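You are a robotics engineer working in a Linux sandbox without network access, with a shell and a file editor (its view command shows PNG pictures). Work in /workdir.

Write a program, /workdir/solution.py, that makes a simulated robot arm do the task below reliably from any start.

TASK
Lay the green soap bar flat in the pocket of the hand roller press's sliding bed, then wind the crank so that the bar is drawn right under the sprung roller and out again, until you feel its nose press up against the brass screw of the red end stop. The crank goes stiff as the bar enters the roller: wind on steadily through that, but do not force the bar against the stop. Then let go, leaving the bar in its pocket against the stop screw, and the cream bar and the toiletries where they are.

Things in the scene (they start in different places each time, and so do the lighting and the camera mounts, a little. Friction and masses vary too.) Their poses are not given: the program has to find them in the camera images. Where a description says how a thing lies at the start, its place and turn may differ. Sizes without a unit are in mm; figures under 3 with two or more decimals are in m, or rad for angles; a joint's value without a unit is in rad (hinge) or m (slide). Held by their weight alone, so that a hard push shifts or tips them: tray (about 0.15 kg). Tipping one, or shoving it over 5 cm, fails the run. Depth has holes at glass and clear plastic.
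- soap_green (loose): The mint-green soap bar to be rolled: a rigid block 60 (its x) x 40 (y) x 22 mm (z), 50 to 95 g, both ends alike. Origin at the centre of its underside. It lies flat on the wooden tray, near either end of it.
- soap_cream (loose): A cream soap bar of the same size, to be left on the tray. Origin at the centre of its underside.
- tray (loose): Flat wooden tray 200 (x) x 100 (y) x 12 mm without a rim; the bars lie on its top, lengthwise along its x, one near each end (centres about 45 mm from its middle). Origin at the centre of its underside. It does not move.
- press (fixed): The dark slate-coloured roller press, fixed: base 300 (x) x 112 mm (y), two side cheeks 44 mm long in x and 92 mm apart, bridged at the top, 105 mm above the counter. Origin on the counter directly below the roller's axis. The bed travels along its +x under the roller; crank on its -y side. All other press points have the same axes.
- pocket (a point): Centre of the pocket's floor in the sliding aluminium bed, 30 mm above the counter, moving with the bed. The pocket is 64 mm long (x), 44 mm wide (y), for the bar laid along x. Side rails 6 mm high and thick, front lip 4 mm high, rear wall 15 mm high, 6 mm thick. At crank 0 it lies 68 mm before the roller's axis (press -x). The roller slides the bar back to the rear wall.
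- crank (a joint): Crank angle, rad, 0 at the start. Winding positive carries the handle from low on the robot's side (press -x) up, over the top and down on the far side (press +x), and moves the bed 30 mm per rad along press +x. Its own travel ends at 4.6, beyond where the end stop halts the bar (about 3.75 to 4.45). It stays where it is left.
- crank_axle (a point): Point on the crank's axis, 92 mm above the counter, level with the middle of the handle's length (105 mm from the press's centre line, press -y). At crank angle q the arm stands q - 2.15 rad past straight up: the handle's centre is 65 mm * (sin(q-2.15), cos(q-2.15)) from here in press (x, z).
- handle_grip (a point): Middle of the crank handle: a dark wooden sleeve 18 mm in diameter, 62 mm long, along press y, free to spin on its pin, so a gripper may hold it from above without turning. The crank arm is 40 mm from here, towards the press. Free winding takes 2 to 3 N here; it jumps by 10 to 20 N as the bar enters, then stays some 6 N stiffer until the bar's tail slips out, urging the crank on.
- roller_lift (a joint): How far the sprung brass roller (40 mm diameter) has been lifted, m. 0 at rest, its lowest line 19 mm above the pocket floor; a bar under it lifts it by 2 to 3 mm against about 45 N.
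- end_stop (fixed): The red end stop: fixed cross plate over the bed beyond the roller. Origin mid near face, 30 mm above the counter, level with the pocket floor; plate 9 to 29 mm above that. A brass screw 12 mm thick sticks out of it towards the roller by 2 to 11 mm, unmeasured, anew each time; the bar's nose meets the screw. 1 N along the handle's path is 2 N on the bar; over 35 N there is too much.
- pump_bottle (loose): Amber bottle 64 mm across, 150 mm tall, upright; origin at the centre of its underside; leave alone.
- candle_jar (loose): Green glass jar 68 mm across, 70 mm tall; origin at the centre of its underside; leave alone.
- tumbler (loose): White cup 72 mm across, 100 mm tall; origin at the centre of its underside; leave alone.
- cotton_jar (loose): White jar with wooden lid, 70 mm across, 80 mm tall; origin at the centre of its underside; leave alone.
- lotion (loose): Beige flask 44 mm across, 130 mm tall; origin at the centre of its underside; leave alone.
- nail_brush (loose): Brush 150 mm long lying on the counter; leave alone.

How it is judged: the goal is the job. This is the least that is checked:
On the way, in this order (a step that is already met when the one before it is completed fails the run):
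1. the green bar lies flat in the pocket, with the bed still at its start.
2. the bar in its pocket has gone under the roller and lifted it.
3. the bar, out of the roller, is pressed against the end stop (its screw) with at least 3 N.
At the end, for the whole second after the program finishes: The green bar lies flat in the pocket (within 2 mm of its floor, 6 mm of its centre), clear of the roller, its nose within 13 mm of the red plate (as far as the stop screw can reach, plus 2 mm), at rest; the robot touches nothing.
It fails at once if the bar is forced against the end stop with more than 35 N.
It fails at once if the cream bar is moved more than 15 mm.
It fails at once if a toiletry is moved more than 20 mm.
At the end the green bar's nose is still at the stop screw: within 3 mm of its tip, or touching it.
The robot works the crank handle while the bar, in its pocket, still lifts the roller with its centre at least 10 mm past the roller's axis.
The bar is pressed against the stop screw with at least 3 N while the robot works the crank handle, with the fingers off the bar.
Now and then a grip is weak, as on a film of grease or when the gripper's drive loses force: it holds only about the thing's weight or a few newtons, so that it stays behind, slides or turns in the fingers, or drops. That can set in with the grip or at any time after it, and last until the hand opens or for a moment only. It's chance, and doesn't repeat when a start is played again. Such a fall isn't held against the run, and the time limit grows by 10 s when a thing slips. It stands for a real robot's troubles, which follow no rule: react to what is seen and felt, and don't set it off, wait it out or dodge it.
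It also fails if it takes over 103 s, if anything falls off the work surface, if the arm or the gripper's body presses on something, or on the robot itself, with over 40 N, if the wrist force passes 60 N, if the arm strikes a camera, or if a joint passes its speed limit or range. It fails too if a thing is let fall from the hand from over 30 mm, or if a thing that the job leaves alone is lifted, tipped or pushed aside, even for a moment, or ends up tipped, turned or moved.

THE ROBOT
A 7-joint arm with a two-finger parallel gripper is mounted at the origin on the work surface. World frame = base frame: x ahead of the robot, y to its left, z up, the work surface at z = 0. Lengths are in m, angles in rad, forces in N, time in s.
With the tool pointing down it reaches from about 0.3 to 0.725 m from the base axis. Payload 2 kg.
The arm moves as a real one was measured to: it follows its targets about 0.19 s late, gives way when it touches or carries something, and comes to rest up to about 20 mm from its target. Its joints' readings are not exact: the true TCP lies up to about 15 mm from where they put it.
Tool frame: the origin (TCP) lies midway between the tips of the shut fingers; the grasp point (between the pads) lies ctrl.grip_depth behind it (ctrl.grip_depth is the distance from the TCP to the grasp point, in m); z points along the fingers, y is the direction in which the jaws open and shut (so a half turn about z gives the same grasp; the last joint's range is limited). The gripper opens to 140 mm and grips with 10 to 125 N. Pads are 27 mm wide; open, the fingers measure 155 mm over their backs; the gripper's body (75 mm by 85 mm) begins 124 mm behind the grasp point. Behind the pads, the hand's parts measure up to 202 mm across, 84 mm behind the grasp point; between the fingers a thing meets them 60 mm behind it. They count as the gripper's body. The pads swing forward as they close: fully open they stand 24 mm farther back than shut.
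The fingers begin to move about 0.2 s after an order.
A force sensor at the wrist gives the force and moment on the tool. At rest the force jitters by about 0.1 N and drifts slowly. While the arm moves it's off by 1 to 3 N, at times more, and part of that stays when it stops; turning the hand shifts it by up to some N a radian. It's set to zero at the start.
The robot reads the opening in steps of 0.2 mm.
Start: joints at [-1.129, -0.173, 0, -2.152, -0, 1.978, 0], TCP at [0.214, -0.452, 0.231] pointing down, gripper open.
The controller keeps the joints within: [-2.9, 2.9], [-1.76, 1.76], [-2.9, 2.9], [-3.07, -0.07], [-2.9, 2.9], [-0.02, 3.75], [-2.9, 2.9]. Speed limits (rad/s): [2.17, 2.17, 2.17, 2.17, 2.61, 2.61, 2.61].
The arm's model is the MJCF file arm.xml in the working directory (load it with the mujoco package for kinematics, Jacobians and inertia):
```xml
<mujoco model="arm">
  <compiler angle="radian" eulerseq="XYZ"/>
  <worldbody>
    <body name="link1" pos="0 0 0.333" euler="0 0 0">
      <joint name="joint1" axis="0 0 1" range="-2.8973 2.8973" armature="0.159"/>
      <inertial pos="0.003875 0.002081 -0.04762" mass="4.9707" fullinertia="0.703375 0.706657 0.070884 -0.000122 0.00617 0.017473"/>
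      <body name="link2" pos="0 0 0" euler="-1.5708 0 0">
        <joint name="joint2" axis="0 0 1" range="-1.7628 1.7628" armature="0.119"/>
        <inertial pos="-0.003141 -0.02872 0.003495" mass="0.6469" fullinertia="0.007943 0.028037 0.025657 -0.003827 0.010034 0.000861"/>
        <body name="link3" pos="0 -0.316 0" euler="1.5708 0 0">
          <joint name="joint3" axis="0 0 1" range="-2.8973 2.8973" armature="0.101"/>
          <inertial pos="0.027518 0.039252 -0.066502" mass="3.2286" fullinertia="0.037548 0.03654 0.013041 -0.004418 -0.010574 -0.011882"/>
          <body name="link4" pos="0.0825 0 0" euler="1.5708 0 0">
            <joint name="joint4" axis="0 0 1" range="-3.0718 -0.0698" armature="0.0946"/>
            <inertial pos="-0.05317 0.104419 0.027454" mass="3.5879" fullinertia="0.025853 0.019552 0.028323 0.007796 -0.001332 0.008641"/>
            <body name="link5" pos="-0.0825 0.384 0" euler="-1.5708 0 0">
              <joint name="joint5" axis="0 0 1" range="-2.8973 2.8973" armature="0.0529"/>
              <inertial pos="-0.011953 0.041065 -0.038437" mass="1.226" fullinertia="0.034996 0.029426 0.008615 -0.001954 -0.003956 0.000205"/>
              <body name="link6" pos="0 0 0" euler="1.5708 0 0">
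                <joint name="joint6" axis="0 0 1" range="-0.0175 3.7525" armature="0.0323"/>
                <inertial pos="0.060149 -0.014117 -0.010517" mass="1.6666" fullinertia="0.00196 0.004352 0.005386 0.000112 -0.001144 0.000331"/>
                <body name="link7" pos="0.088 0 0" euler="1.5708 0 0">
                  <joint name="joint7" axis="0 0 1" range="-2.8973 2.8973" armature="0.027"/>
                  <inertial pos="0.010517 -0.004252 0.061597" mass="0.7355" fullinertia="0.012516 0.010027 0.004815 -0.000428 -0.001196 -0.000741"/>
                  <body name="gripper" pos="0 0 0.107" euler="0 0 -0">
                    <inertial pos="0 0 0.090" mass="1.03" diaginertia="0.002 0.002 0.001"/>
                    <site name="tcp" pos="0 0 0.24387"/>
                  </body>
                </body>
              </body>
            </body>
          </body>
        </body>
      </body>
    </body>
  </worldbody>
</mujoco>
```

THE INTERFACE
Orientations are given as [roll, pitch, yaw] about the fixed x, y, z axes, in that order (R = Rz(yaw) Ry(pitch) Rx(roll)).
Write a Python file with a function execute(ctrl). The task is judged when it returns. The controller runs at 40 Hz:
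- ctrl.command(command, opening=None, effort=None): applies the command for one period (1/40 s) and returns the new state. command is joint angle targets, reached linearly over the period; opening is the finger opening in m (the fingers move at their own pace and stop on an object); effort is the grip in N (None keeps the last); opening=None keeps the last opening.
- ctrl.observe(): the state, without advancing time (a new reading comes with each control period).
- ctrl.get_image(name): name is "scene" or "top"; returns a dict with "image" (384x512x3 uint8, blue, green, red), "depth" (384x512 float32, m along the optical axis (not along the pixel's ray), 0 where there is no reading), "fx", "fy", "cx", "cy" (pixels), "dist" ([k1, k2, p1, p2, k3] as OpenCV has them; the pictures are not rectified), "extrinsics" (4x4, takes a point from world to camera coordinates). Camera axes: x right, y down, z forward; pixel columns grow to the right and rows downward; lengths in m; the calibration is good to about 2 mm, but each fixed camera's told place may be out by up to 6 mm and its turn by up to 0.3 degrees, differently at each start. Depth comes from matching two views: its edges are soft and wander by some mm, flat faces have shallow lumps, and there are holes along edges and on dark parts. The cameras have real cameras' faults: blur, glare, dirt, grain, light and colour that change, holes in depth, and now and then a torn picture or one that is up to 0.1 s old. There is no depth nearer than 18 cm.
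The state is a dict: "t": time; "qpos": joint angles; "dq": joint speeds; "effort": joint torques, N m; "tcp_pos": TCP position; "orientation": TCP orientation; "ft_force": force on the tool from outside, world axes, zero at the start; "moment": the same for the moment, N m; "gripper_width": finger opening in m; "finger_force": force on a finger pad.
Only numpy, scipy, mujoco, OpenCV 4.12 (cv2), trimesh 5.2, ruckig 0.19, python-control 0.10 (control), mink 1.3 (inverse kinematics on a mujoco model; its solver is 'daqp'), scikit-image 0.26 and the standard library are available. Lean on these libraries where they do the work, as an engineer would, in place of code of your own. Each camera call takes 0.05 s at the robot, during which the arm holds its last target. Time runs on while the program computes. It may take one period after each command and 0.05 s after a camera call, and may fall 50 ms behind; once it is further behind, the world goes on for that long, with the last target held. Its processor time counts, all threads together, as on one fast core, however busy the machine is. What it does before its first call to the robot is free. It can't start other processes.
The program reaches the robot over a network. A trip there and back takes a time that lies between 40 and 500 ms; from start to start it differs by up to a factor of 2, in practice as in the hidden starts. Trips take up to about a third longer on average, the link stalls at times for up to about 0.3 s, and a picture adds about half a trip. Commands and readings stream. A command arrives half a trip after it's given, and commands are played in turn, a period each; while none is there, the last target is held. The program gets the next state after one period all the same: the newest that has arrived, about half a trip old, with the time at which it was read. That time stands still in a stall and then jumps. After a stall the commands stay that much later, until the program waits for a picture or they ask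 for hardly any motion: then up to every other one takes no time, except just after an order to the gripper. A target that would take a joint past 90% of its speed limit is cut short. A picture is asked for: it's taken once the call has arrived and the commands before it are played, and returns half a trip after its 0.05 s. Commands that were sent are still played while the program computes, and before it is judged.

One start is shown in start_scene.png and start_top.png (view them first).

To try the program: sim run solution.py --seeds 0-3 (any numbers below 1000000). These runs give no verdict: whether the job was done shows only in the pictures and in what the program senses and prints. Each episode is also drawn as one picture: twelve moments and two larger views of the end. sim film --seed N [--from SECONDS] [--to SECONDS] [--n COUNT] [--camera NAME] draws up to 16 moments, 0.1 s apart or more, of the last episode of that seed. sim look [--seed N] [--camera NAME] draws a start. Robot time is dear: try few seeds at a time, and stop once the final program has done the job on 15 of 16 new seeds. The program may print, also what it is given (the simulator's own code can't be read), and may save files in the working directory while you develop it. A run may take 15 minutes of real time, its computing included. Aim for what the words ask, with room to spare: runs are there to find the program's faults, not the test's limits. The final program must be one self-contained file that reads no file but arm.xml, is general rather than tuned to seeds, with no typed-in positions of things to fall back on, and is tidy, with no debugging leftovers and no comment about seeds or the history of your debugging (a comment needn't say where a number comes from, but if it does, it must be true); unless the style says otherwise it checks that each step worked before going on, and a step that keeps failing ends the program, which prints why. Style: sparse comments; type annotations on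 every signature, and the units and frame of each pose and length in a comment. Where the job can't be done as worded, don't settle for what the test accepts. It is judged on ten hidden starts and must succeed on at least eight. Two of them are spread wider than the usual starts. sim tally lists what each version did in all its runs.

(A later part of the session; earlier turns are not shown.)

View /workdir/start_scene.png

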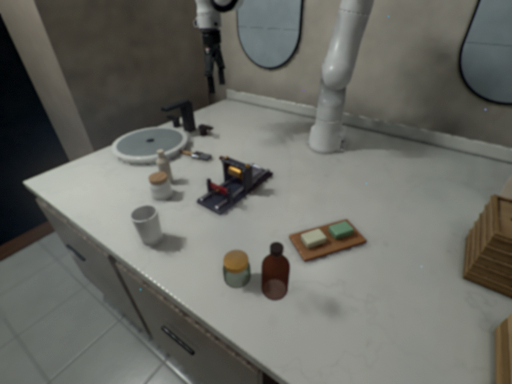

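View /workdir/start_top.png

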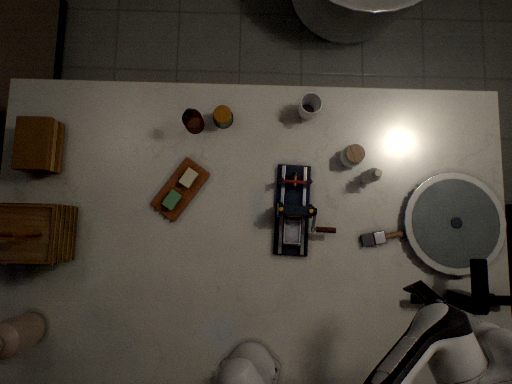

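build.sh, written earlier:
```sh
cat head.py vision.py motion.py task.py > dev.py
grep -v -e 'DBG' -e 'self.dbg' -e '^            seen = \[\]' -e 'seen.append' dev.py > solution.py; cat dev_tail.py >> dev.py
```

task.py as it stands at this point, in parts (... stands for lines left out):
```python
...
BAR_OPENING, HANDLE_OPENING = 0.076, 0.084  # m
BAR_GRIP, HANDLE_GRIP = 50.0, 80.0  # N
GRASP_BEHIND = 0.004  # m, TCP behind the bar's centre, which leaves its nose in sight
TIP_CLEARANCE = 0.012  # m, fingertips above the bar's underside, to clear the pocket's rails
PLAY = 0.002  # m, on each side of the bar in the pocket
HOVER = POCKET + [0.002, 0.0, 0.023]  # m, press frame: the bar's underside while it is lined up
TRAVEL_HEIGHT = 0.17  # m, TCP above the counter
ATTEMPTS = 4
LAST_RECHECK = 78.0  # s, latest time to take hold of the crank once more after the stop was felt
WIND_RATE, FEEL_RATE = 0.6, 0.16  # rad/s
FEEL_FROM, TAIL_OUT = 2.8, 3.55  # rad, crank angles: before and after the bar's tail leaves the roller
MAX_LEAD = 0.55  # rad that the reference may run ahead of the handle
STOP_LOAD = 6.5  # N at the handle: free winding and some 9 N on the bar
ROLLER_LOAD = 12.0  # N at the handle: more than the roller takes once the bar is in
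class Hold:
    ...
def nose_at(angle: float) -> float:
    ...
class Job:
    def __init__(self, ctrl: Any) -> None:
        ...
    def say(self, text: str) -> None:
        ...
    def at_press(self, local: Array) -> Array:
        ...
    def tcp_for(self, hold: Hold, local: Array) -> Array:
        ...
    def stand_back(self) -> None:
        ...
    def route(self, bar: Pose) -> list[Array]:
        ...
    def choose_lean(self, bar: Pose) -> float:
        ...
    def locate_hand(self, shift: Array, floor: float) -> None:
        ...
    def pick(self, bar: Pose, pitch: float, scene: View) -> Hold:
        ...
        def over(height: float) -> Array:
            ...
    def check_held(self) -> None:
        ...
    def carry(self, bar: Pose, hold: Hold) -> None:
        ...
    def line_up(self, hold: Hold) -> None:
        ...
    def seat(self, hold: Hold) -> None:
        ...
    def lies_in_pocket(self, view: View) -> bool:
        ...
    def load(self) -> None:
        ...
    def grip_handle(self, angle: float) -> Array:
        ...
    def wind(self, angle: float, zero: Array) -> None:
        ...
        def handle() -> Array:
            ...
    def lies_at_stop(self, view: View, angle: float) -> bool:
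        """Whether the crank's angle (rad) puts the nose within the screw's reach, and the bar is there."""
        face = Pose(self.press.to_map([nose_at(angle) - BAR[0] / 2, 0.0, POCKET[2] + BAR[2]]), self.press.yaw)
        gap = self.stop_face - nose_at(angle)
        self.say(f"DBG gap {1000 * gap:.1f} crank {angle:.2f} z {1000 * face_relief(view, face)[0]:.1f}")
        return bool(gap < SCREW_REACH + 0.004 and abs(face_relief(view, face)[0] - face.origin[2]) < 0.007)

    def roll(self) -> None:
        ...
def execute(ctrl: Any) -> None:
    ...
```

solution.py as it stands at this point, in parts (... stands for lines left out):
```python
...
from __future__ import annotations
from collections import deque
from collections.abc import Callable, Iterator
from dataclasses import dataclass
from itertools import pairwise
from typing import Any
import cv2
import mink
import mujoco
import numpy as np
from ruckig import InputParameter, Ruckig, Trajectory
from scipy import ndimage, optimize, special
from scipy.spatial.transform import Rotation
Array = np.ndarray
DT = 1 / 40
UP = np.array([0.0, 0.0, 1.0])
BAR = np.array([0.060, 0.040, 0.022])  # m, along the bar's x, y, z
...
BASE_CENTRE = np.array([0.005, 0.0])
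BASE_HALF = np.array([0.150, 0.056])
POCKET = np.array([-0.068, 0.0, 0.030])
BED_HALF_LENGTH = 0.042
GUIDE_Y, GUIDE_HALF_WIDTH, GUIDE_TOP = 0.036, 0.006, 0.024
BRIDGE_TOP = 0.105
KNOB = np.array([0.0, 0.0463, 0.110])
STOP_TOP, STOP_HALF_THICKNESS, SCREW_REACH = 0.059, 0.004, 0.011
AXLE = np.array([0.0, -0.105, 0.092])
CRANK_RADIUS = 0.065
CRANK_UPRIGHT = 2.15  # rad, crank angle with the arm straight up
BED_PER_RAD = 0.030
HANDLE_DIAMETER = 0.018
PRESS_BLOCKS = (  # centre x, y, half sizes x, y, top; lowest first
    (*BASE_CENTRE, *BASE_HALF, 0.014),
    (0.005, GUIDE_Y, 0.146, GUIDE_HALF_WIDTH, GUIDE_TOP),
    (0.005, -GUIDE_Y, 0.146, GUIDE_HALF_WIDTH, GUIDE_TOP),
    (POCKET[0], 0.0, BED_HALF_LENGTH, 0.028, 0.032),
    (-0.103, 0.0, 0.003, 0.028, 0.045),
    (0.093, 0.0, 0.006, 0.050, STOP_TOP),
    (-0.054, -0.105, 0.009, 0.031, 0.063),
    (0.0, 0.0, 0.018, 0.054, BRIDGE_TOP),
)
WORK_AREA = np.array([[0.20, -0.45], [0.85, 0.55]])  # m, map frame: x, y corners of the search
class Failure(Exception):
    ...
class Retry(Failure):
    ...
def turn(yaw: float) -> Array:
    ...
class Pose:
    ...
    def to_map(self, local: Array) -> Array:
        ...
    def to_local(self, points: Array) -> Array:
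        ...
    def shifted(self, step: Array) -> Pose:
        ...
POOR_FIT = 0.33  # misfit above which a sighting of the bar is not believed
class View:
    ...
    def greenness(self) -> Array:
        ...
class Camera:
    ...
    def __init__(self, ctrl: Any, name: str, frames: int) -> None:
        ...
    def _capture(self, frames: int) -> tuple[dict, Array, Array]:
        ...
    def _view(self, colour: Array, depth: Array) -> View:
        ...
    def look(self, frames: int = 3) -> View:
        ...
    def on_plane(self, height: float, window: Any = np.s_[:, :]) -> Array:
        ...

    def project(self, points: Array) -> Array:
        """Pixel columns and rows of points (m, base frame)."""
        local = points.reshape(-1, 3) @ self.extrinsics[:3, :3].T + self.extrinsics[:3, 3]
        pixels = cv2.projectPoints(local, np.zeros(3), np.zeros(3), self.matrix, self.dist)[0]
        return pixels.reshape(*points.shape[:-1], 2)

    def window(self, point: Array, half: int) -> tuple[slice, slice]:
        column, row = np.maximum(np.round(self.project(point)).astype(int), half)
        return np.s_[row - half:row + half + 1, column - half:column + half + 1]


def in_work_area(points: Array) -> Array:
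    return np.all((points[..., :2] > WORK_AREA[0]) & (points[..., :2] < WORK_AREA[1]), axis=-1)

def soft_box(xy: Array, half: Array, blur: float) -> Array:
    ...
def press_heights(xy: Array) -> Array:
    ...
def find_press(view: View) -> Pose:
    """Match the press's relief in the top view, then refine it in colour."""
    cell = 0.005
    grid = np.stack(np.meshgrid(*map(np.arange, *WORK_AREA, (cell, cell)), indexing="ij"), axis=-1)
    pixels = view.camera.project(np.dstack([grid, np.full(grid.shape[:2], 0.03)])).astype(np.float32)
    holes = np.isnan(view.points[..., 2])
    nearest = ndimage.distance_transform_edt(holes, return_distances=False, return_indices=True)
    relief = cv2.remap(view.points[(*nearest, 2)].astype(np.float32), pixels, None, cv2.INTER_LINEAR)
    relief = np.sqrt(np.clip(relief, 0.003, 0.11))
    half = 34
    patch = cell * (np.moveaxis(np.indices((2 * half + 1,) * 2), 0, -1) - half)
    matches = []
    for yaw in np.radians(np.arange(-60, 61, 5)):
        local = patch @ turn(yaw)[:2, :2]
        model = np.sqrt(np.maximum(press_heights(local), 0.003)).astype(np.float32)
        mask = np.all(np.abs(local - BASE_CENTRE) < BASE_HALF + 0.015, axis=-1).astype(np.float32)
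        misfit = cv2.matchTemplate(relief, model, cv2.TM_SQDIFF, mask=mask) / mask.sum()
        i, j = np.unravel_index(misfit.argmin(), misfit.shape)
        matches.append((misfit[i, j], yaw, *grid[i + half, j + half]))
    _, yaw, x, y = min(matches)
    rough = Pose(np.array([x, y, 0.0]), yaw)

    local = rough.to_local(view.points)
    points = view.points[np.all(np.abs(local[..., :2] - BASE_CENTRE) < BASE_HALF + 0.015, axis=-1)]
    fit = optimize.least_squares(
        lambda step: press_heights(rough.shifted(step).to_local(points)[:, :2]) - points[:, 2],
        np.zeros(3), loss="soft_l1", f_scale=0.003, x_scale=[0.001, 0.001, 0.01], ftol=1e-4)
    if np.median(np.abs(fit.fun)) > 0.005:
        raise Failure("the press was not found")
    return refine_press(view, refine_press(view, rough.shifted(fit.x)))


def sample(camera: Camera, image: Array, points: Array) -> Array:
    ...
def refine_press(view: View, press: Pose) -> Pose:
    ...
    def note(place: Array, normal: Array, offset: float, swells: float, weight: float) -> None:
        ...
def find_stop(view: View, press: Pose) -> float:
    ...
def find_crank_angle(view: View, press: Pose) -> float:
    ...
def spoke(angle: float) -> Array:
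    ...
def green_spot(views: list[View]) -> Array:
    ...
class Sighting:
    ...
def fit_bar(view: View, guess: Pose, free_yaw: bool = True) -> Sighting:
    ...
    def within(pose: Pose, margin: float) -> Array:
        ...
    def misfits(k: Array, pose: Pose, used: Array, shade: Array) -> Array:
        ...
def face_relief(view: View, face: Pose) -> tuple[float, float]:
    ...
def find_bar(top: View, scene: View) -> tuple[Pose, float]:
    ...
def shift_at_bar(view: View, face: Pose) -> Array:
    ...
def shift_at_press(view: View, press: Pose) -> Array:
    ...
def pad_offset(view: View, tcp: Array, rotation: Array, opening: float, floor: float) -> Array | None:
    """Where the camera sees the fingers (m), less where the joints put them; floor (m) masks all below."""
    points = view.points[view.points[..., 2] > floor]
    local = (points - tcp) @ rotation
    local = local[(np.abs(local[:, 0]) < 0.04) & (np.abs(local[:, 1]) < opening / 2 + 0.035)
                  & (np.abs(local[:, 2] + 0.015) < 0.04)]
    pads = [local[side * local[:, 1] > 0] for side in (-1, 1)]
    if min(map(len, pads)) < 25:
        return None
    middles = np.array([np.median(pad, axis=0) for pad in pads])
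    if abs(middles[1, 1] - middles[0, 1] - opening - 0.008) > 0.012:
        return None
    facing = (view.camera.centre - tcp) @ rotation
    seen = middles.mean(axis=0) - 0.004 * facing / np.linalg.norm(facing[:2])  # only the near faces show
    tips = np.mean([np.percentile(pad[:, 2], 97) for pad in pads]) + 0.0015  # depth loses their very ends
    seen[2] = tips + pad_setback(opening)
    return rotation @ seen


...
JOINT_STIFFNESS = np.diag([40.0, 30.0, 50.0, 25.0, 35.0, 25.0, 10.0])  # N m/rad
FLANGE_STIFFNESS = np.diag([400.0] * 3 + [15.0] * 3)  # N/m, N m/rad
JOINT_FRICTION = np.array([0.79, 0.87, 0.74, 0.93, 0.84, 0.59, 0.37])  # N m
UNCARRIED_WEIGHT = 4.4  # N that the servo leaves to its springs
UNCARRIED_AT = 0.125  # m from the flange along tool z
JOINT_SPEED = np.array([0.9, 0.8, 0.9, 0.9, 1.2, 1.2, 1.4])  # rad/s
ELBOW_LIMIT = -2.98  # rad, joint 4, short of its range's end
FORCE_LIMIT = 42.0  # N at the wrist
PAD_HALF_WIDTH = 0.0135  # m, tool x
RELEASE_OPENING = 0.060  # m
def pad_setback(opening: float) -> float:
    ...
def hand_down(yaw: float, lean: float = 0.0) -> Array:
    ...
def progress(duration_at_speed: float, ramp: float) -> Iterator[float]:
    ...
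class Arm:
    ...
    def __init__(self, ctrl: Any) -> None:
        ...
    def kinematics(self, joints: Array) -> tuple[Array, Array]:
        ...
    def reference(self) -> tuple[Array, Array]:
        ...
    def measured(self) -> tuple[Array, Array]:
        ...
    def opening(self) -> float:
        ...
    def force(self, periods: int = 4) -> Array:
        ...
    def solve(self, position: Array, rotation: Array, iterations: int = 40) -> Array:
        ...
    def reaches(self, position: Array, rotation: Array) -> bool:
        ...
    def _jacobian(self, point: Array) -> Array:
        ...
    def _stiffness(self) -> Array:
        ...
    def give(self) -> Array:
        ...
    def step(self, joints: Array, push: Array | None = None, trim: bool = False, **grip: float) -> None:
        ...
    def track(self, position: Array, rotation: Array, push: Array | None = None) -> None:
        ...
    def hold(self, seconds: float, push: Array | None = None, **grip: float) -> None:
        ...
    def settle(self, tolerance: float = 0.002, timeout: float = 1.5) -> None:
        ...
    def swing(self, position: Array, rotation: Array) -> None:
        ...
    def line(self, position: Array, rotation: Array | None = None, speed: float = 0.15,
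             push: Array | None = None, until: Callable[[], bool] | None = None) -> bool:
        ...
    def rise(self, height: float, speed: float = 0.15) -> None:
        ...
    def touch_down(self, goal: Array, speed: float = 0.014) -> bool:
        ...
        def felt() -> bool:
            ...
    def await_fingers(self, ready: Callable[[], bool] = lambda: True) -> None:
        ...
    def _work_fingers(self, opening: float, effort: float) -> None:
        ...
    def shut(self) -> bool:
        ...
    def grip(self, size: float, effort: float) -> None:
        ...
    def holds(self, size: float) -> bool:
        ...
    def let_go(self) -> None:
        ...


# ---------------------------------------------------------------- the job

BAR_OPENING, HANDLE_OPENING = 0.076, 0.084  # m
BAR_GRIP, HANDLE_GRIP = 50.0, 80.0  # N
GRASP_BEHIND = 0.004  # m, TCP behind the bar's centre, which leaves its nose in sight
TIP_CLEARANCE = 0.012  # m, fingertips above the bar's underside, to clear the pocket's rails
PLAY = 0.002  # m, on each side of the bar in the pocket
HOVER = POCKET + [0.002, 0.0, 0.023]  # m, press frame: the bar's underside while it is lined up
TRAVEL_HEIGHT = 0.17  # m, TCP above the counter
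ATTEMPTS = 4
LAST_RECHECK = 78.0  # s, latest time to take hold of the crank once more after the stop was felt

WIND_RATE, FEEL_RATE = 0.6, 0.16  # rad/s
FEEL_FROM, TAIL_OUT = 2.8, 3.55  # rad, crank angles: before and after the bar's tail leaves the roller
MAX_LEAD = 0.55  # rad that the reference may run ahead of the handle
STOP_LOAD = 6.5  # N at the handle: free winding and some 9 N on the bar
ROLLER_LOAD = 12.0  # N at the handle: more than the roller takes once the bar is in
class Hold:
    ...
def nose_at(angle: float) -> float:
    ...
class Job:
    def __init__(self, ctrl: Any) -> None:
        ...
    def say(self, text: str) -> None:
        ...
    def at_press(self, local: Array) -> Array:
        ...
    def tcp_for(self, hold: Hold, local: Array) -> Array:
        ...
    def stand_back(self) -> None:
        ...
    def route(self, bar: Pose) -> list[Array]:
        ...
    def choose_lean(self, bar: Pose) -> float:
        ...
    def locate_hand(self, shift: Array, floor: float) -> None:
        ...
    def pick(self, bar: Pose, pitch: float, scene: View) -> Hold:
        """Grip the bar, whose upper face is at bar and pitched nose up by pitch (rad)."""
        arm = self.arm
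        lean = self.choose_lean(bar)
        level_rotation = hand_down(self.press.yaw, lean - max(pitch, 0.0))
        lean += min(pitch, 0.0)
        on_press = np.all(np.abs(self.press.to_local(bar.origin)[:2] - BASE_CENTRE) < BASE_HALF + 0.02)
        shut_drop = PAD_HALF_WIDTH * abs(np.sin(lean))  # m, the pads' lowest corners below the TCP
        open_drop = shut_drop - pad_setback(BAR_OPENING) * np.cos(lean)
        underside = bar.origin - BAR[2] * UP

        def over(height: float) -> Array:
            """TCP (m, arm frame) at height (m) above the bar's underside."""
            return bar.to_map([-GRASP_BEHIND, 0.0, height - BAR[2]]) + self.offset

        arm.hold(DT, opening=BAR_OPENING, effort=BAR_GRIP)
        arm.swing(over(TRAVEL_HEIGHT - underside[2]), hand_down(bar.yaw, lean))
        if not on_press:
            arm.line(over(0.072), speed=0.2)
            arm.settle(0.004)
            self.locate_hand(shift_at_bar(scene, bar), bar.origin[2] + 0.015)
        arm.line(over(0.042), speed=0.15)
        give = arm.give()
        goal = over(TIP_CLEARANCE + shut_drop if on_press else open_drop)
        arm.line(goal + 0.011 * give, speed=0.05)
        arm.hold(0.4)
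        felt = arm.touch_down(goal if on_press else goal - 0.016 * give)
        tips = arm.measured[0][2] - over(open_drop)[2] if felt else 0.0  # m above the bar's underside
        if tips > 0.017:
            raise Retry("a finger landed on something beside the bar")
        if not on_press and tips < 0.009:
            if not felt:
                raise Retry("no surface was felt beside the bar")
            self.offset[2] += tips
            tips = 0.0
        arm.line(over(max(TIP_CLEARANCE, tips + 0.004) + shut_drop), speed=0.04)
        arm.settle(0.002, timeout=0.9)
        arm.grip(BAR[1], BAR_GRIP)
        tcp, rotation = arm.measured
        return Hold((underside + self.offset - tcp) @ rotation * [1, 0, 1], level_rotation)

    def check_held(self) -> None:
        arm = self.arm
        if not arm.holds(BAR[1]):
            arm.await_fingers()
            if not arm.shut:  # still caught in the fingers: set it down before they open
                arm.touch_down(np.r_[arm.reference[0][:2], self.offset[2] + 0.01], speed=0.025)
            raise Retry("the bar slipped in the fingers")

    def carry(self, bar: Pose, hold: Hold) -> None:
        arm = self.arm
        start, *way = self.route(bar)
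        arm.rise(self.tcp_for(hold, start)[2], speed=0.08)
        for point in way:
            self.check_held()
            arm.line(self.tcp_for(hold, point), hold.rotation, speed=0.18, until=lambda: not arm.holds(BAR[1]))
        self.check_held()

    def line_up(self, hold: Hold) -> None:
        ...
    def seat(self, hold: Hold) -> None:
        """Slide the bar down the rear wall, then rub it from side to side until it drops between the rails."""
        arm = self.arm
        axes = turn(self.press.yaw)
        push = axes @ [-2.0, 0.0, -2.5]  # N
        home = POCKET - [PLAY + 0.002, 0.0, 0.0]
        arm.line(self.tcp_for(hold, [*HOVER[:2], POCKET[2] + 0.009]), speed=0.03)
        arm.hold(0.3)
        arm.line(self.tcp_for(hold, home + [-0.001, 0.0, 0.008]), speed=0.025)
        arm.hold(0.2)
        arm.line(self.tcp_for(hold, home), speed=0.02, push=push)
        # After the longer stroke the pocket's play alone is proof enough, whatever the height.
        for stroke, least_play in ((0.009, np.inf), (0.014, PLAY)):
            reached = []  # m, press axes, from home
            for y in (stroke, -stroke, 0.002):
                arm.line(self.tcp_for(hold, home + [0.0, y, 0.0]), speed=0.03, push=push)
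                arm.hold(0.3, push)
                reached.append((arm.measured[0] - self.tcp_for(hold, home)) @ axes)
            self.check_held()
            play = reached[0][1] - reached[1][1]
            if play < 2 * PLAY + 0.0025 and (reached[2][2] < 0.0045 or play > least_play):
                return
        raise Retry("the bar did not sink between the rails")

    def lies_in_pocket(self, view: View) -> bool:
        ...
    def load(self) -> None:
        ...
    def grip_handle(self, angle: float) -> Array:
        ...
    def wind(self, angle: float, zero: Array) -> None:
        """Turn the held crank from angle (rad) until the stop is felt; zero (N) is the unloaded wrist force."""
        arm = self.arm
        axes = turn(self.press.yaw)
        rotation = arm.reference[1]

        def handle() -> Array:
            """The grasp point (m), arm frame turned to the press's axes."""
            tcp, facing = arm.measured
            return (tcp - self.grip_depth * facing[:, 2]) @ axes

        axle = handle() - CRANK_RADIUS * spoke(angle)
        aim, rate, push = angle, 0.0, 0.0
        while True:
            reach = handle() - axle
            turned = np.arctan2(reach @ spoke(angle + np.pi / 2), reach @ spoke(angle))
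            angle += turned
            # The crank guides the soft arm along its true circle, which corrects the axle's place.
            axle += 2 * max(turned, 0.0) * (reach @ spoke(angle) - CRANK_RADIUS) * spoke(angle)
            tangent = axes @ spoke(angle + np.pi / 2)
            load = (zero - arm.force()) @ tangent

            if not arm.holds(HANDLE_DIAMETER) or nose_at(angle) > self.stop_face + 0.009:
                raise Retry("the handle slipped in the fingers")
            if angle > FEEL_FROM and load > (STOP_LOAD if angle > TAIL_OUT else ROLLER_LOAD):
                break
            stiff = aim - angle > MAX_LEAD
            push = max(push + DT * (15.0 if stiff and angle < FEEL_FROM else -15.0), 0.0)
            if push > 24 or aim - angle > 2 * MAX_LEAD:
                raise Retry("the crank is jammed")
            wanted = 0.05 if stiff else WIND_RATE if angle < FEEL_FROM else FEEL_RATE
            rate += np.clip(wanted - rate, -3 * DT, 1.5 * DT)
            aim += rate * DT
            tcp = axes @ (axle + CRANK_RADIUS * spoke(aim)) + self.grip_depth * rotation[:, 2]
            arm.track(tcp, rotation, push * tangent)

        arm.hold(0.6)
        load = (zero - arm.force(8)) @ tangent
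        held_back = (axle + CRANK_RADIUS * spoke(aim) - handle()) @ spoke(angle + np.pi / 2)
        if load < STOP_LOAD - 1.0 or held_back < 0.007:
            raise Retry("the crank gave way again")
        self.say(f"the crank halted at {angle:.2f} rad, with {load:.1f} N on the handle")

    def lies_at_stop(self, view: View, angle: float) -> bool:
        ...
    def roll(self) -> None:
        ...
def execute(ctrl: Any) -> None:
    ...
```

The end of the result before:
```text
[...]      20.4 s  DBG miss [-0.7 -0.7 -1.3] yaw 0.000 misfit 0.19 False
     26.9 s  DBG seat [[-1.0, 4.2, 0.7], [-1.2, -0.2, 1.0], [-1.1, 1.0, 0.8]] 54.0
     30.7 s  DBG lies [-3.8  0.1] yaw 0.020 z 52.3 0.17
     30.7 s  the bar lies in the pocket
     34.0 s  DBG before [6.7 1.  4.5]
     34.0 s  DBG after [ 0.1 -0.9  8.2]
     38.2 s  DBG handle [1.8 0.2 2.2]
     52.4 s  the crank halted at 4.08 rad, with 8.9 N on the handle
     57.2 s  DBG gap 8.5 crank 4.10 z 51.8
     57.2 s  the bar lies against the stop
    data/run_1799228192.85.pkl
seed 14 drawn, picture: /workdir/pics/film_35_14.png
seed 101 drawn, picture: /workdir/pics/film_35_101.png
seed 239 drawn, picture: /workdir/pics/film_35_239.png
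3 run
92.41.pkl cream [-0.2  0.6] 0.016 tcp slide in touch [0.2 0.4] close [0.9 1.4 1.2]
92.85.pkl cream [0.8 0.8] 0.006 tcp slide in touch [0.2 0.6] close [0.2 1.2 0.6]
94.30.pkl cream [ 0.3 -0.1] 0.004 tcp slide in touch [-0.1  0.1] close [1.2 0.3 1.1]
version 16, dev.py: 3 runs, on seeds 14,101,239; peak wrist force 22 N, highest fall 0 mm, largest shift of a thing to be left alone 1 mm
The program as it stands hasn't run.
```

```bash
cd /workdir; python - <<'E'
t=open('task.py').read()
t=t.replace('''        self.say(f"DBG gap {1000 * gap:.1f} crank {angle:.2f} z {1000 * face_relief(view, face)[0]:.1f}")
''','''        self.say(f"the crank is seen at {angle:.2f} rad, which puts the nose {1000 * gap:.0f} mm from the red plate")
''')
t=t.replace('''    def carry(self, bar: Pose, hold: Hold) -> None:
''','''    def carry(self, bar: Pose, hold: Hold) -> None:
        """Bring the bar from where it lay (map frame) to above the pocket."""
''')
t=t.replace('''"""Grip the bar, whose upper face is at bar and pitched''','''"""Grip the bar, whose upper face is at bar (map frame) and pitched''')
t=t.replace("home = POCKET - [PLAY + 0.002, 0.0, 0.0]\n","home = POCKET - [PLAY + 0.002, 0.0, 0.0]  # m, press frame: a little into the rear wall\n")
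t=t.replace("        aim, rate, push = angle, 0.0, 0.0\n","        aim, rate, push = angle, 0.0, 0.0  # rad, rad/s, N\n")
t=t.replace("# m, fingertips above the bar's underside, to clear","# m, fingertips aimed this far above the bar's underside, to clear")
open('task.py','w').write(t)
v=open('vision.py').read()
v=v.replace('''    """Match the press's relief in the top view, then refine it in colour."""''','''    """The press frame in the map frame: its relief is matched in the top view, then refined in colour."""''')
v=v.replace('''tuple[slice, slice]:
''','''tuple[slice, slice]:
        """The square of pixels, half to each side, around a point (m, base frame)."""
''')
v=v.replace('''    """Where the camera sees the fingers (m), less where the joints put them; floor (m) masks all below."""''','''    """Where the camera sees the fingers (m), less where the joints put them (tcp, rotation: arm frame).

    Points lower than floor (m above the counter) are left out.
    """''')
open('vision.py','w').write(v)
E
sh build.sh; sed -n '318,560p' solution.py; awk 'length>120' solution.py; grep -n -i -e dbg -e seed solution.py; python - <<'E'
import ast
T=ast.parse(open('/workdir/solution.py').read())
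for n in ast.walk(T):
    if isinstance(n,ast.FunctionDef) and (n.returns is None or any(a.annotation is None and a.arg!='self' for a in n.args.args)):print('unannotated',n.name)
s=open('/workdir/solution.py').read()
import re
for w in set(re.findall(r'\b[A-Z][A-Z_]{2,}\b',s))|{n.name for n in ast.walk(T) if isinstance(n,ast.FunctionDef)}:
    if len(re.findall(r'\b'+w+r'\b',s))<2:print('once',w)
E
```

```bash
cd /workdir; sed -n '560,690p' solution.py
```

```text
    window = view.camera.window(guess.origin, 20)
    upper = view.camera.on_plane(guess.origin[2], window)
    lower = view.camera.on_plane(guess.origin[2] - BAR[2], window)
    relief = view.points[window][..., 2] - guess.origin[2]
    colour = view.colour[window]
    half = BAR[:2] / 2
    free = np.array([1.0, 1.0, free_yaw])
    in_sight = ~ndimage.binary_dilation(relief > 0.016)

    def within(pose: Pose, margin: float) -> Array:
        return in_sight & np.all(np.abs(pose.to_local(upper)[..., :2]) < half + margin, axis=-1)

    core = within(guess, -0.005)
    if core.sum() < 15:
        return Sighting(guess, np.inf, False)
    washed_out = np.percentile(colour[core][:, 1], 90) > 245
    in_colour = not washed_out and np.percentile(view.greenness[window][core], 40) > 0.08
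    if in_colour:
        signal = ndimage.gaussian_filter(colour @ [-0.5, 1.0, -0.5], 0.6)  # the mix cancels colour fringes
    else:
        signal = 1000 * np.clip(relief + 0.046, 0.0, 0.052)
        in_sight &= np.isfinite(signal)

    def misfits(k: Array, pose: Pose, used: Array, shade: Array) -> Array:
        pose = pose.shifted(k[:3] * free)
        face = soft_box(pose.to_local(upper[used])[:, :2], half, k[3])
        side = np.maximum(soft_box(pose.to_local(lower[used])[:, :2], half, k[3]) - face, 0)
        return k[4] + (k[5] + shade[used]) * (face + 0.6 * side) - signal[used]

    pose, shade = guess, np.zeros(signal.shape)
    for margin in (0.015, 0.008):
        used, core = within(pose, margin), within(pose, -0.006)
        if core.sum() < 10:
            return Sighting(guess, np.inf, in_colour)
        low, high = np.percentile(signal[used], [15, 85])
        contrast = max(high - low, 5.0)
        if in_colour and pose is not guess:  # follow shadows across the face
            uneven = np.where(core, signal - signal[core].mean(), 0.0)
            shade = ndimage.gaussian_filter(uneven, 2) / (ndimage.gaussian_filter(1.0 * core, 2) + 1e-3)
        fit = optimize.least_squares(
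            misfits, [0, 0, 0, 0.003, low, contrast], args=(pose, used, shade), loss="soft_l1", f_scale=0.15 * contrast,
            bounds=([-0.02, -0.02, -0.6, 0.0015, -300, 1], [0.02, 0.02, 0.6, 0.005, 300, 300]),
            x_scale=[0.001, 0.001, 0.03, 0.001, 5, 5], ftol=1e-4)
        pose = pose.shifted(fit.x[:3] * free)
    return Sighting(pose, float(np.sqrt(np.mean(fit.fun ** 2)) / fit.x[5]), in_colour)


def face_relief(view: View, face: Pose) -> tuple[float, float]:
    """Height (m, map frame) and lengthwise slope of what shows of the bar's upper face; NaN if it is not there."""
    window = view.camera.window(face.origin, 14)
    local = face.to_local(view.camera.on_plane(face.origin[2], window))
    relief = view.points[window][..., 2] - face.origin[2]
    inside = np.all(np.abs(local[..., :2]) < BAR[:2] / 2 - 0.006, axis=-1) & (relief > -0.018)
    inside &= ~ndimage.binary_dilation(relief > 0.018, iterations=2)
    if inside.sum() < 15:
        return np.nan, np.nan
    plane = np.linalg.lstsq(np.c_[local[inside][:, :2], np.ones(inside.sum())], relief[inside], rcond=None)[0]
    return face.origin[2] + np.median(relief[inside]), plane[0]


def find_bar(top: View, scene: View) -> tuple[Pose, float]:
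    """The green bar's upper face (map frame) and its pitch (rad, nose up), 0 unless plainly tilted."""
    spot = green_spot([top, scene])
    face = min((fit_bar(top, Pose(spot, yaw)) for yaw in np.radians([-45, 0, 45, 90])), key=lambda s: s.misfit).top
    face.yaw = (face.yaw + np.pi / 2) % np.pi - np.pi / 2
    height, slope = face_relief(top, face)
    if np.isfinite(height):
        sighting = fit_bar(top, Pose(np.r_[face.origin[:2], height], face.yaw))
        if sighting.misfit < POOR_FIT:
            return sighting.top, float(np.clip(slope, -0.4, 0.4)) if abs(slope) > 0.18 else 0.0
    raise Retry("the green bar is not seen lying flat")


def shift_at_bar(view: View, face: Pose) -> Array:
    """This camera's frame less the map frame (m), judged by the bar whose upper face is at face."""
    greenness = view.greenness
    green = (greenness > 0.08) & (np.linalg.norm(view.points - face.origin, axis=-1) < 0.06)
    if green.sum() < 40:
        return np.zeros(3)
    green &= greenness > 0.5 * np.median(greenness[green])
    # The sides that show put the silhouette's middle somewhat below the upper face.
    middle = view.camera.on_plane(face.origin[2] - BAR[2] / 3)[green].mean(axis=0)
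    return (middle - face.origin) * [1, 1, 0]


def shift_at_press(view: View, press: Pose) -> Array:
    """This camera's frame less the map frame (m), judged by the press's bridge."""
    local = press.to_local(view.points)
    bridge = local[np.all(np.abs(local - BRIDGE_TOP * UP) < [0.05, 0.085, 0.009], axis=-1)]
    if len(bridge) < 40:
        return np.zeros(3)
    return turn(press.yaw) @ np.percentile(bridge, [3, 97], axis=0).mean(axis=0) * [1, 1, 0]


def pad_offset(view: View, tcp: Array, rotation: Array, opening: float, floor: float) -> Array | None:
    """Where the camera sees the fingers (m), less where the joints put them (tcp, rotation: arm frame).

    Points lower than floor (m above the counter) are left out.
    """
    points = view.points[view.points[..., 2] > floor]
    local = (points - tcp) @ rotation
    local = local[(np.abs(local[:, 0]) < 0.04) & (np.abs(local[:, 1]) < opening / 2 + 0.035)
                  & (np.abs(local[:, 2] + 0.015) < 0.04)]
    pads = [local[side * local[:, 1] > 0] for side in (-1, 1)]
    if min(map(len, pads)) < 25:
        return None
    middles = np.array([np.median(pad, axis=0) for pad in pads])
    if abs(middles[1, 1] - middles[0, 1] - opening - 0.008) > 0.012:
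        return None
    facing = (view.camera.centre - tcp) @ rotation
    seen = middles.mean(axis=0) - 0.004 * facing / np.linalg.norm(facing[:2])  # only the near faces show
    tips = np.mean([np.percentile(pad[:, 2], 97) for pad in pads]) + 0.0015  # depth loses their very ends
    seen[2] = tips + pad_setback(opening)
    return rotation @ seen


# ---------------------------------------------------------------- moving

# The arm's servo, identified from its joint torques.
JOINT_STIFFNESS = np.diag([40.0, 30.0, 50.0, 25.0, 35.0, 25.0, 10.0])  # N m/rad
FLANGE_STIFFNESS = np.diag([400.0] * 3 + [15.0] * 3)  # N/m, N m/rad
JOINT_FRICTION = np.array([0.79, 0.87, 0.74, 0.93, 0.84, 0.59, 0.37])  # N m
UNCARRIED_WEIGHT = 4.4  # N that the servo leaves to its springs
UNCARRIED_AT = 0.125  # m from the flange along tool z

JOINT_SPEED = np.array([0.9, 0.8, 0.9, 0.9, 1.2, 1.2, 1.4])  # rad/s
ELBOW_LIMIT = -2.98  # rad, joint 4, short of its range's end
FORCE_LIMIT = 42.0  # N at the wrist
PAD_HALF_WIDTH = 0.0135  # m, tool x
RELEASE_OPENING = 0.060  # m


def pad_setback(opening: float) -> float:
    """How far (m) the fingertips stand behind the TCP at an opening (m), modelled as an arc."""
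    return 0.1 * (1 - np.sqrt(1 - (5 * opening - 0.05) ** 2))


def hand_down(yaw: float, lean: float = 0.0) -> Array:
    """Tool rotation, fingers down with tool x at yaw (rad) and the wrist leaning back by lean (rad)."""
    return Rotation.from_euler("ZYX", [yaw, -lean, np.pi]).as_matrix()


def progress(duration_at_speed: float, ramp: float) -> Iterator[float]:
    """Jerk-limited shares of a move from 0 to 1, one per period; ramp (s) is the time to reach speed."""
    speed = 1 / max(duration_at_speed, 0.1)
    plan, path = InputParameter(1), Trajectory(1)
    plan.current_position, plan.target_position = [0.0], [1.0]
    plan.max_velocity, plan.max_acceleration = [speed], [1.5 * speed / ramp]
    plan.max_jerk = [6 * speed / ramp ** 2]
    Ruckig(1).calculate(plan, path)
    for time in np.arange(DT, path.duration + DT, DT):
        yield path.at_time(min(time, path.duration))[0][0]


class Arm:
    """Follows a reference through the soft servo, offsetting its sag and friction. Arm frame throughout."""

    def __init__(self, ctrl: Any) -> None:
        self.ctrl = ctrl
        self.model = mujoco.MjModel.from_xml_path("arm.xml")
        self.model.jnt_range[:] += [0.05, -0.05]
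        self.config = mink.Configuration(self.model)
        self.pose_task = mink.FrameTask("tcp", "site", position_cost=1.0, orientation_cost=0.3)
        # Sharing sideways lean between joints 3 and 5 keeps the wrist from flipping when it is nearly straight.
        posture = mink.PostureTask(self.model, cost=[0, 0, 0.006, 0, 0.004, 0, 0])
        posture.set_target(np.zeros(7))
        self.tasks = [self.pose_task, posture]
        self.limits = [mink.ConfigurationLimit(self.model)]
        self.state = ctrl.observe()
        self.joints = np.array(self.state["qpos"])  # rad, the reference
        self.friction_sign = np.zeros(7)
        self.trim = np.zeros(7)  # N m
        self.forces = deque([np.zeros(3)], maxlen=12)

    def kinematics(self, joints: Array) -> tuple[Array, Array]:
        """TCP position (m) and rotation."""
        self.config.update(joints)
        tcp = self.config.data.site("tcp")
        return tcp.xpos.copy(), tcp.xmat.reshape(3, 3).copy()

    @property
    def reference(self) -> tuple[Array, Array]:
        return self.kinematics(self.joints)

    @property
    def measured(self) -> tuple[Array, Array]:
        return self.kinematics(self.state["qpos"])

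    @property
    def opening(self) -> float:
        return self.state["gripper_width"]

    def force(self, periods: int = 4) -> Array:
        return np.mean(list(self.forces)[-periods:], axis=0)

    def solve(self, position: Array, rotation: Array, iterations: int = 40) -> Array:
        self.config.update(self.joints)
        self.pose_task.set_target(mink.SE3.from_rotation_and_translation(mink.SO3.from_matrix(rotation), position))
        for _ in range(iterations):
            step = mink.solve_ik(self.config, self.tasks, 1.0, "daqp", 2e-5, limits=self.limits)
            size = np.abs(step).max()
            self.config.integrate_inplace(step, min(1.0, 0.3 / max(size, 1e-9)))
            if size < 1e-4:
                break
        return self.config.q

    def reaches(self, position: Array, rotation: Array) -> bool:
        joints = self.solve(position, rotation)
        return joints[3] > ELBOW_LIMIT and np.linalg.norm(self.kinematics(joints)[0] - position) < 0.001

    def _jacobian(self, point: Array) -> Array:
        jacobian = np.zeros((6, 7))
        mujoco.mj_jac(self.model, self.config.data, jacobian[:3], jacobian[3:], point, self.model.body("gripper").id)
        return jacobian

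    def _stiffness(self) -> Array:
        jacobian = self._jacobian(self.config.data.body("gripper").xpos)
        return JOINT_STIFFNESS + jacobian.T @ FLANGE_STIFFNESS @ jacobian

    def give(self) -> Array:
        """The way the TCP yields to an upward force, per unit of height; a press along it drags nothing sideways."""
        jacobian = self._jacobian(self.reference[0])[:3]
        compliance = jacobian @ np.linalg.solve(self._stiffness(), jacobian[2])
        return compliance / compliance[2]

    def step(self, joints: Array, push: Array | None = None, trim: bool = False, **grip: float) -> None:
        """One period at these reference joints; push (N) is an added force at the TCP."""
        moving = np.clip((joints - self.joints) / DT / 0.008, -1, 1)
        error = joints - self.state["qpos"]
        sign = moving + (1 - np.abs(moving)) * np.clip(error / 0.0008, -1, 1)
        self.friction_sign += np.clip(sign - self.friction_sign, -0.4, 0.4)
        self.joints = joints

        tcp, rotation = self.reference
        flange = self.config.data.body("gripper").xpos
        stiffness = self._stiffness()
        if trim:
            self.trim = np.clip(self.trim + 1.2 * DT * stiffness @ error, -0.5, 0.5)
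        torque = 0.9 * JOINT_FRICTION * self.friction_sign + self.trim
        torque += UNCARRIED_WEIGHT * self._jacobian(flange + UNCARRIED_AT * rotation[:, 2])[2]
        if push is not None:
            torque += push @ self._jacobian(tcp)[:3]
        target = np.clip(joints + np.linalg.solve(stiffness, torque), *self.model.jnt_range.T)
once ZYX
once TM_SQDIFF
once INTER_LINEAR
once execute
```

```text
        target = np.clip(joints + np.linalg.solve(stiffness, torque), *self.model.jnt_range.T)
        self.state = self.ctrl.command(target, **grip)
        self.forces.append(np.array(self.state["ft_force"]))
        if np.linalg.norm(self.force()) > FORCE_LIMIT:
            raise Failure("the wrist force is too high")

    def track(self, position: Array, rotation: Array, push: Array | None = None) -> None:
        """Go on to the next pose of a path, taking more periods if the joints need them."""
        goal = self.solve(position, rotation, iterations=2)
        periods = max(1, int(np.ceil(np.max(np.abs(goal - self.joints) / JOINT_SPEED) / DT)))
        for joints in np.linspace(self.joints, goal, periods + 1)[1:]:
            self.step(joints, push)

    def hold(self, seconds: float, push: Array | None = None, **grip: float) -> None:
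        for _ in range(round(seconds / DT)):
            self.step(self.joints, push, **grip)

    def settle(self, tolerance: float = 0.002, timeout: float = 1.5) -> None:
        """Wait until the hand, clear of things, is at rest within tolerance (m) of the reference."""
        for period in range(round(timeout / DT)):
            still = np.abs(self.state["dq"]).max() < 0.012
            if still and period > 8 and np.linalg.norm(self.measured[0] - self.reference[0]) < tolerance:
                return
            self.step(self.joints, trim=still and period > 14)

    def swing(self, position: Array, rotation: Array) -> None:
        """Move in joint space."""
        start, goal = self.joints, self.solve(position, rotation)
        spans = np.abs(goal - start) / JOINT_SPEED
        for share in progress(spans.max(), 0.6):
            self.step(start + share * (goal - start))

    def line(self, position: Array, rotation: Array | None = None, speed: float = 0.15,
             push: Array | None = None, until: Callable[[], bool] | None = None) -> bool:
        """Move straight at speed (m/s); True if until() cut the move short."""
        start, facing = self.reference
        twist = Rotation.from_matrix((facing if rotation is None else rotation) @ facing.T).as_rotvec()
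        duration = max(np.linalg.norm(position - start) / speed, np.linalg.norm(twist) / 0.9)
        for share in progress(duration, 0.2 + 1.5 * speed):
            turned = Rotation.from_rotvec(share * twist).as_matrix() @ facing
            self.track(start + share * (position - start), turned, push)
            if until and until():
                return True
        return False

    def rise(self, height: float, speed: float = 0.15) -> None:
        """Straight up until the TCP is at least at height (m)."""
        position = self.reference[0]
        if position[2] < height:
            self.line(np.r_[position[:2], height], speed=speed)

    def touch_down(self, goal: Array, speed: float = 0.014) -> bool:
        """Descend towards goal (m) at speed (m/s) until something is felt; False if nothing is."""
        unloaded = self.force(12)[2]

        def felt() -> bool:
            return self.force()[2] - unloaded > 2.0

        if self.line(goal, speed=speed, until=felt):
            return True
        self.hold(0.4)
        return felt()

    def await_fingers(self, ready: Callable[[], bool] = lambda: True) -> None:
        """Wait, at most 2 s, until fresh readings show the fingers at rest and ready() holds."""
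        for _ in range(14):
            before, read_at = self.opening, self.state["t"]
            self.hold(0.15)
            if abs(self.opening - before) < 0.0005 and self.state["t"] - read_at > 0.1 and ready():
                return

    def _work_fingers(self, opening: float, effort: float) -> None:
        start = self.opening
        self.hold(0.3, opening=opening, effort=effort)
        self.await_fingers(lambda: abs(self.opening - start) > 0.003 or abs(self.opening - opening) < 0.003)

    @property
    def shut(self) -> bool:
        return self.opening < 0.005

    def grip(self, size: float, effort: float) -> None:
        """Close on a thing of that size (m) with effort (N); a grip that feels weak is taken again."""
        opening = self.opening
        self._work_fingers(0.0, effort)
        if not self.shut and self.state["finger_force"] < 0.4 * effort:
            self._work_fingers(opening, effort)
            self._work_fingers(0.0, effort)
        if not self.holds(size):
            raise Retry(f"the fingers closed to {1000 * self.opening:.0f} mm on a thing {1000 * size:.0f} mm wide")

    def holds(self, size: float) -> bool:
        """Whether the opening fits a thing of that size (m); the pads give a little."""
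        return -0.008 < self.opening - size < 0.004

    def let_go(self) -> None:
        """Stop pushing, so that the hand does not spring away, then open if anything is held."""
        self.hold(0.2)
        self.line(*self.measured, speed=0.05)
        if self.shut or self.opening >= RELEASE_OPENING:
            return
        self._work_fingers(RELEASE_OPENING, 30.0)
        if self.opening < RELEASE_OPENING - 0.003:  # the fingers' backs press on something
            self._work_fingers(self.opening - 0.004, 30.0)


# ---------------------------------------------------------------- the job

BAR_OPENING, HANDLE_OPENING = 0.076, 0.084  # m
BAR_GRIP, HANDLE_GRIP = 50.0, 80.0  # N
GRASP_BEHIND = 0.004  # m, TCP behind the bar's centre, which leaves its nose in sight
TIP_CLEARANCE = 0.012  # m, fingertips aimed this far above the bar's underside, to clear the pocket's rails
PLAY = 0.002  # m, on each side of the bar in the pocket
HOVER = POCKET + [0.002, 0.0, 0.023]  # m, press frame: the bar's underside while it is lined up
TRAVEL_HEIGHT = 0.17  # m, TCP above the counter
ATTEMPTS = 4
LAST_RECHECK = 78.0  # s, latest time to take hold of the crank once more after the stop was felt

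WIND_RATE, FEEL_RATE = 0.6, 0.16  # rad/s
FEEL_FROM, TAIL_OUT = 2.8, 3.55  # rad, crank angles: before and after the bar's tail leaves the roller
MAX_LEAD = 0.55  # rad that the reference may run ahead of the handle
STOP_LOAD = 6.5  # N at the handle: free winding and some 9 N on the bar
ROLLER_LOAD = 12.0  # N at the handle: more than the roller takes once the bar is in


@dataclass
class Hold:
    """How the bar is held."""

    underside: Array  # m, tool frame: centre of the bar's underside
    rotation: Array  # the tool's rotation, arm frame, that lays the bar along the pocket
```

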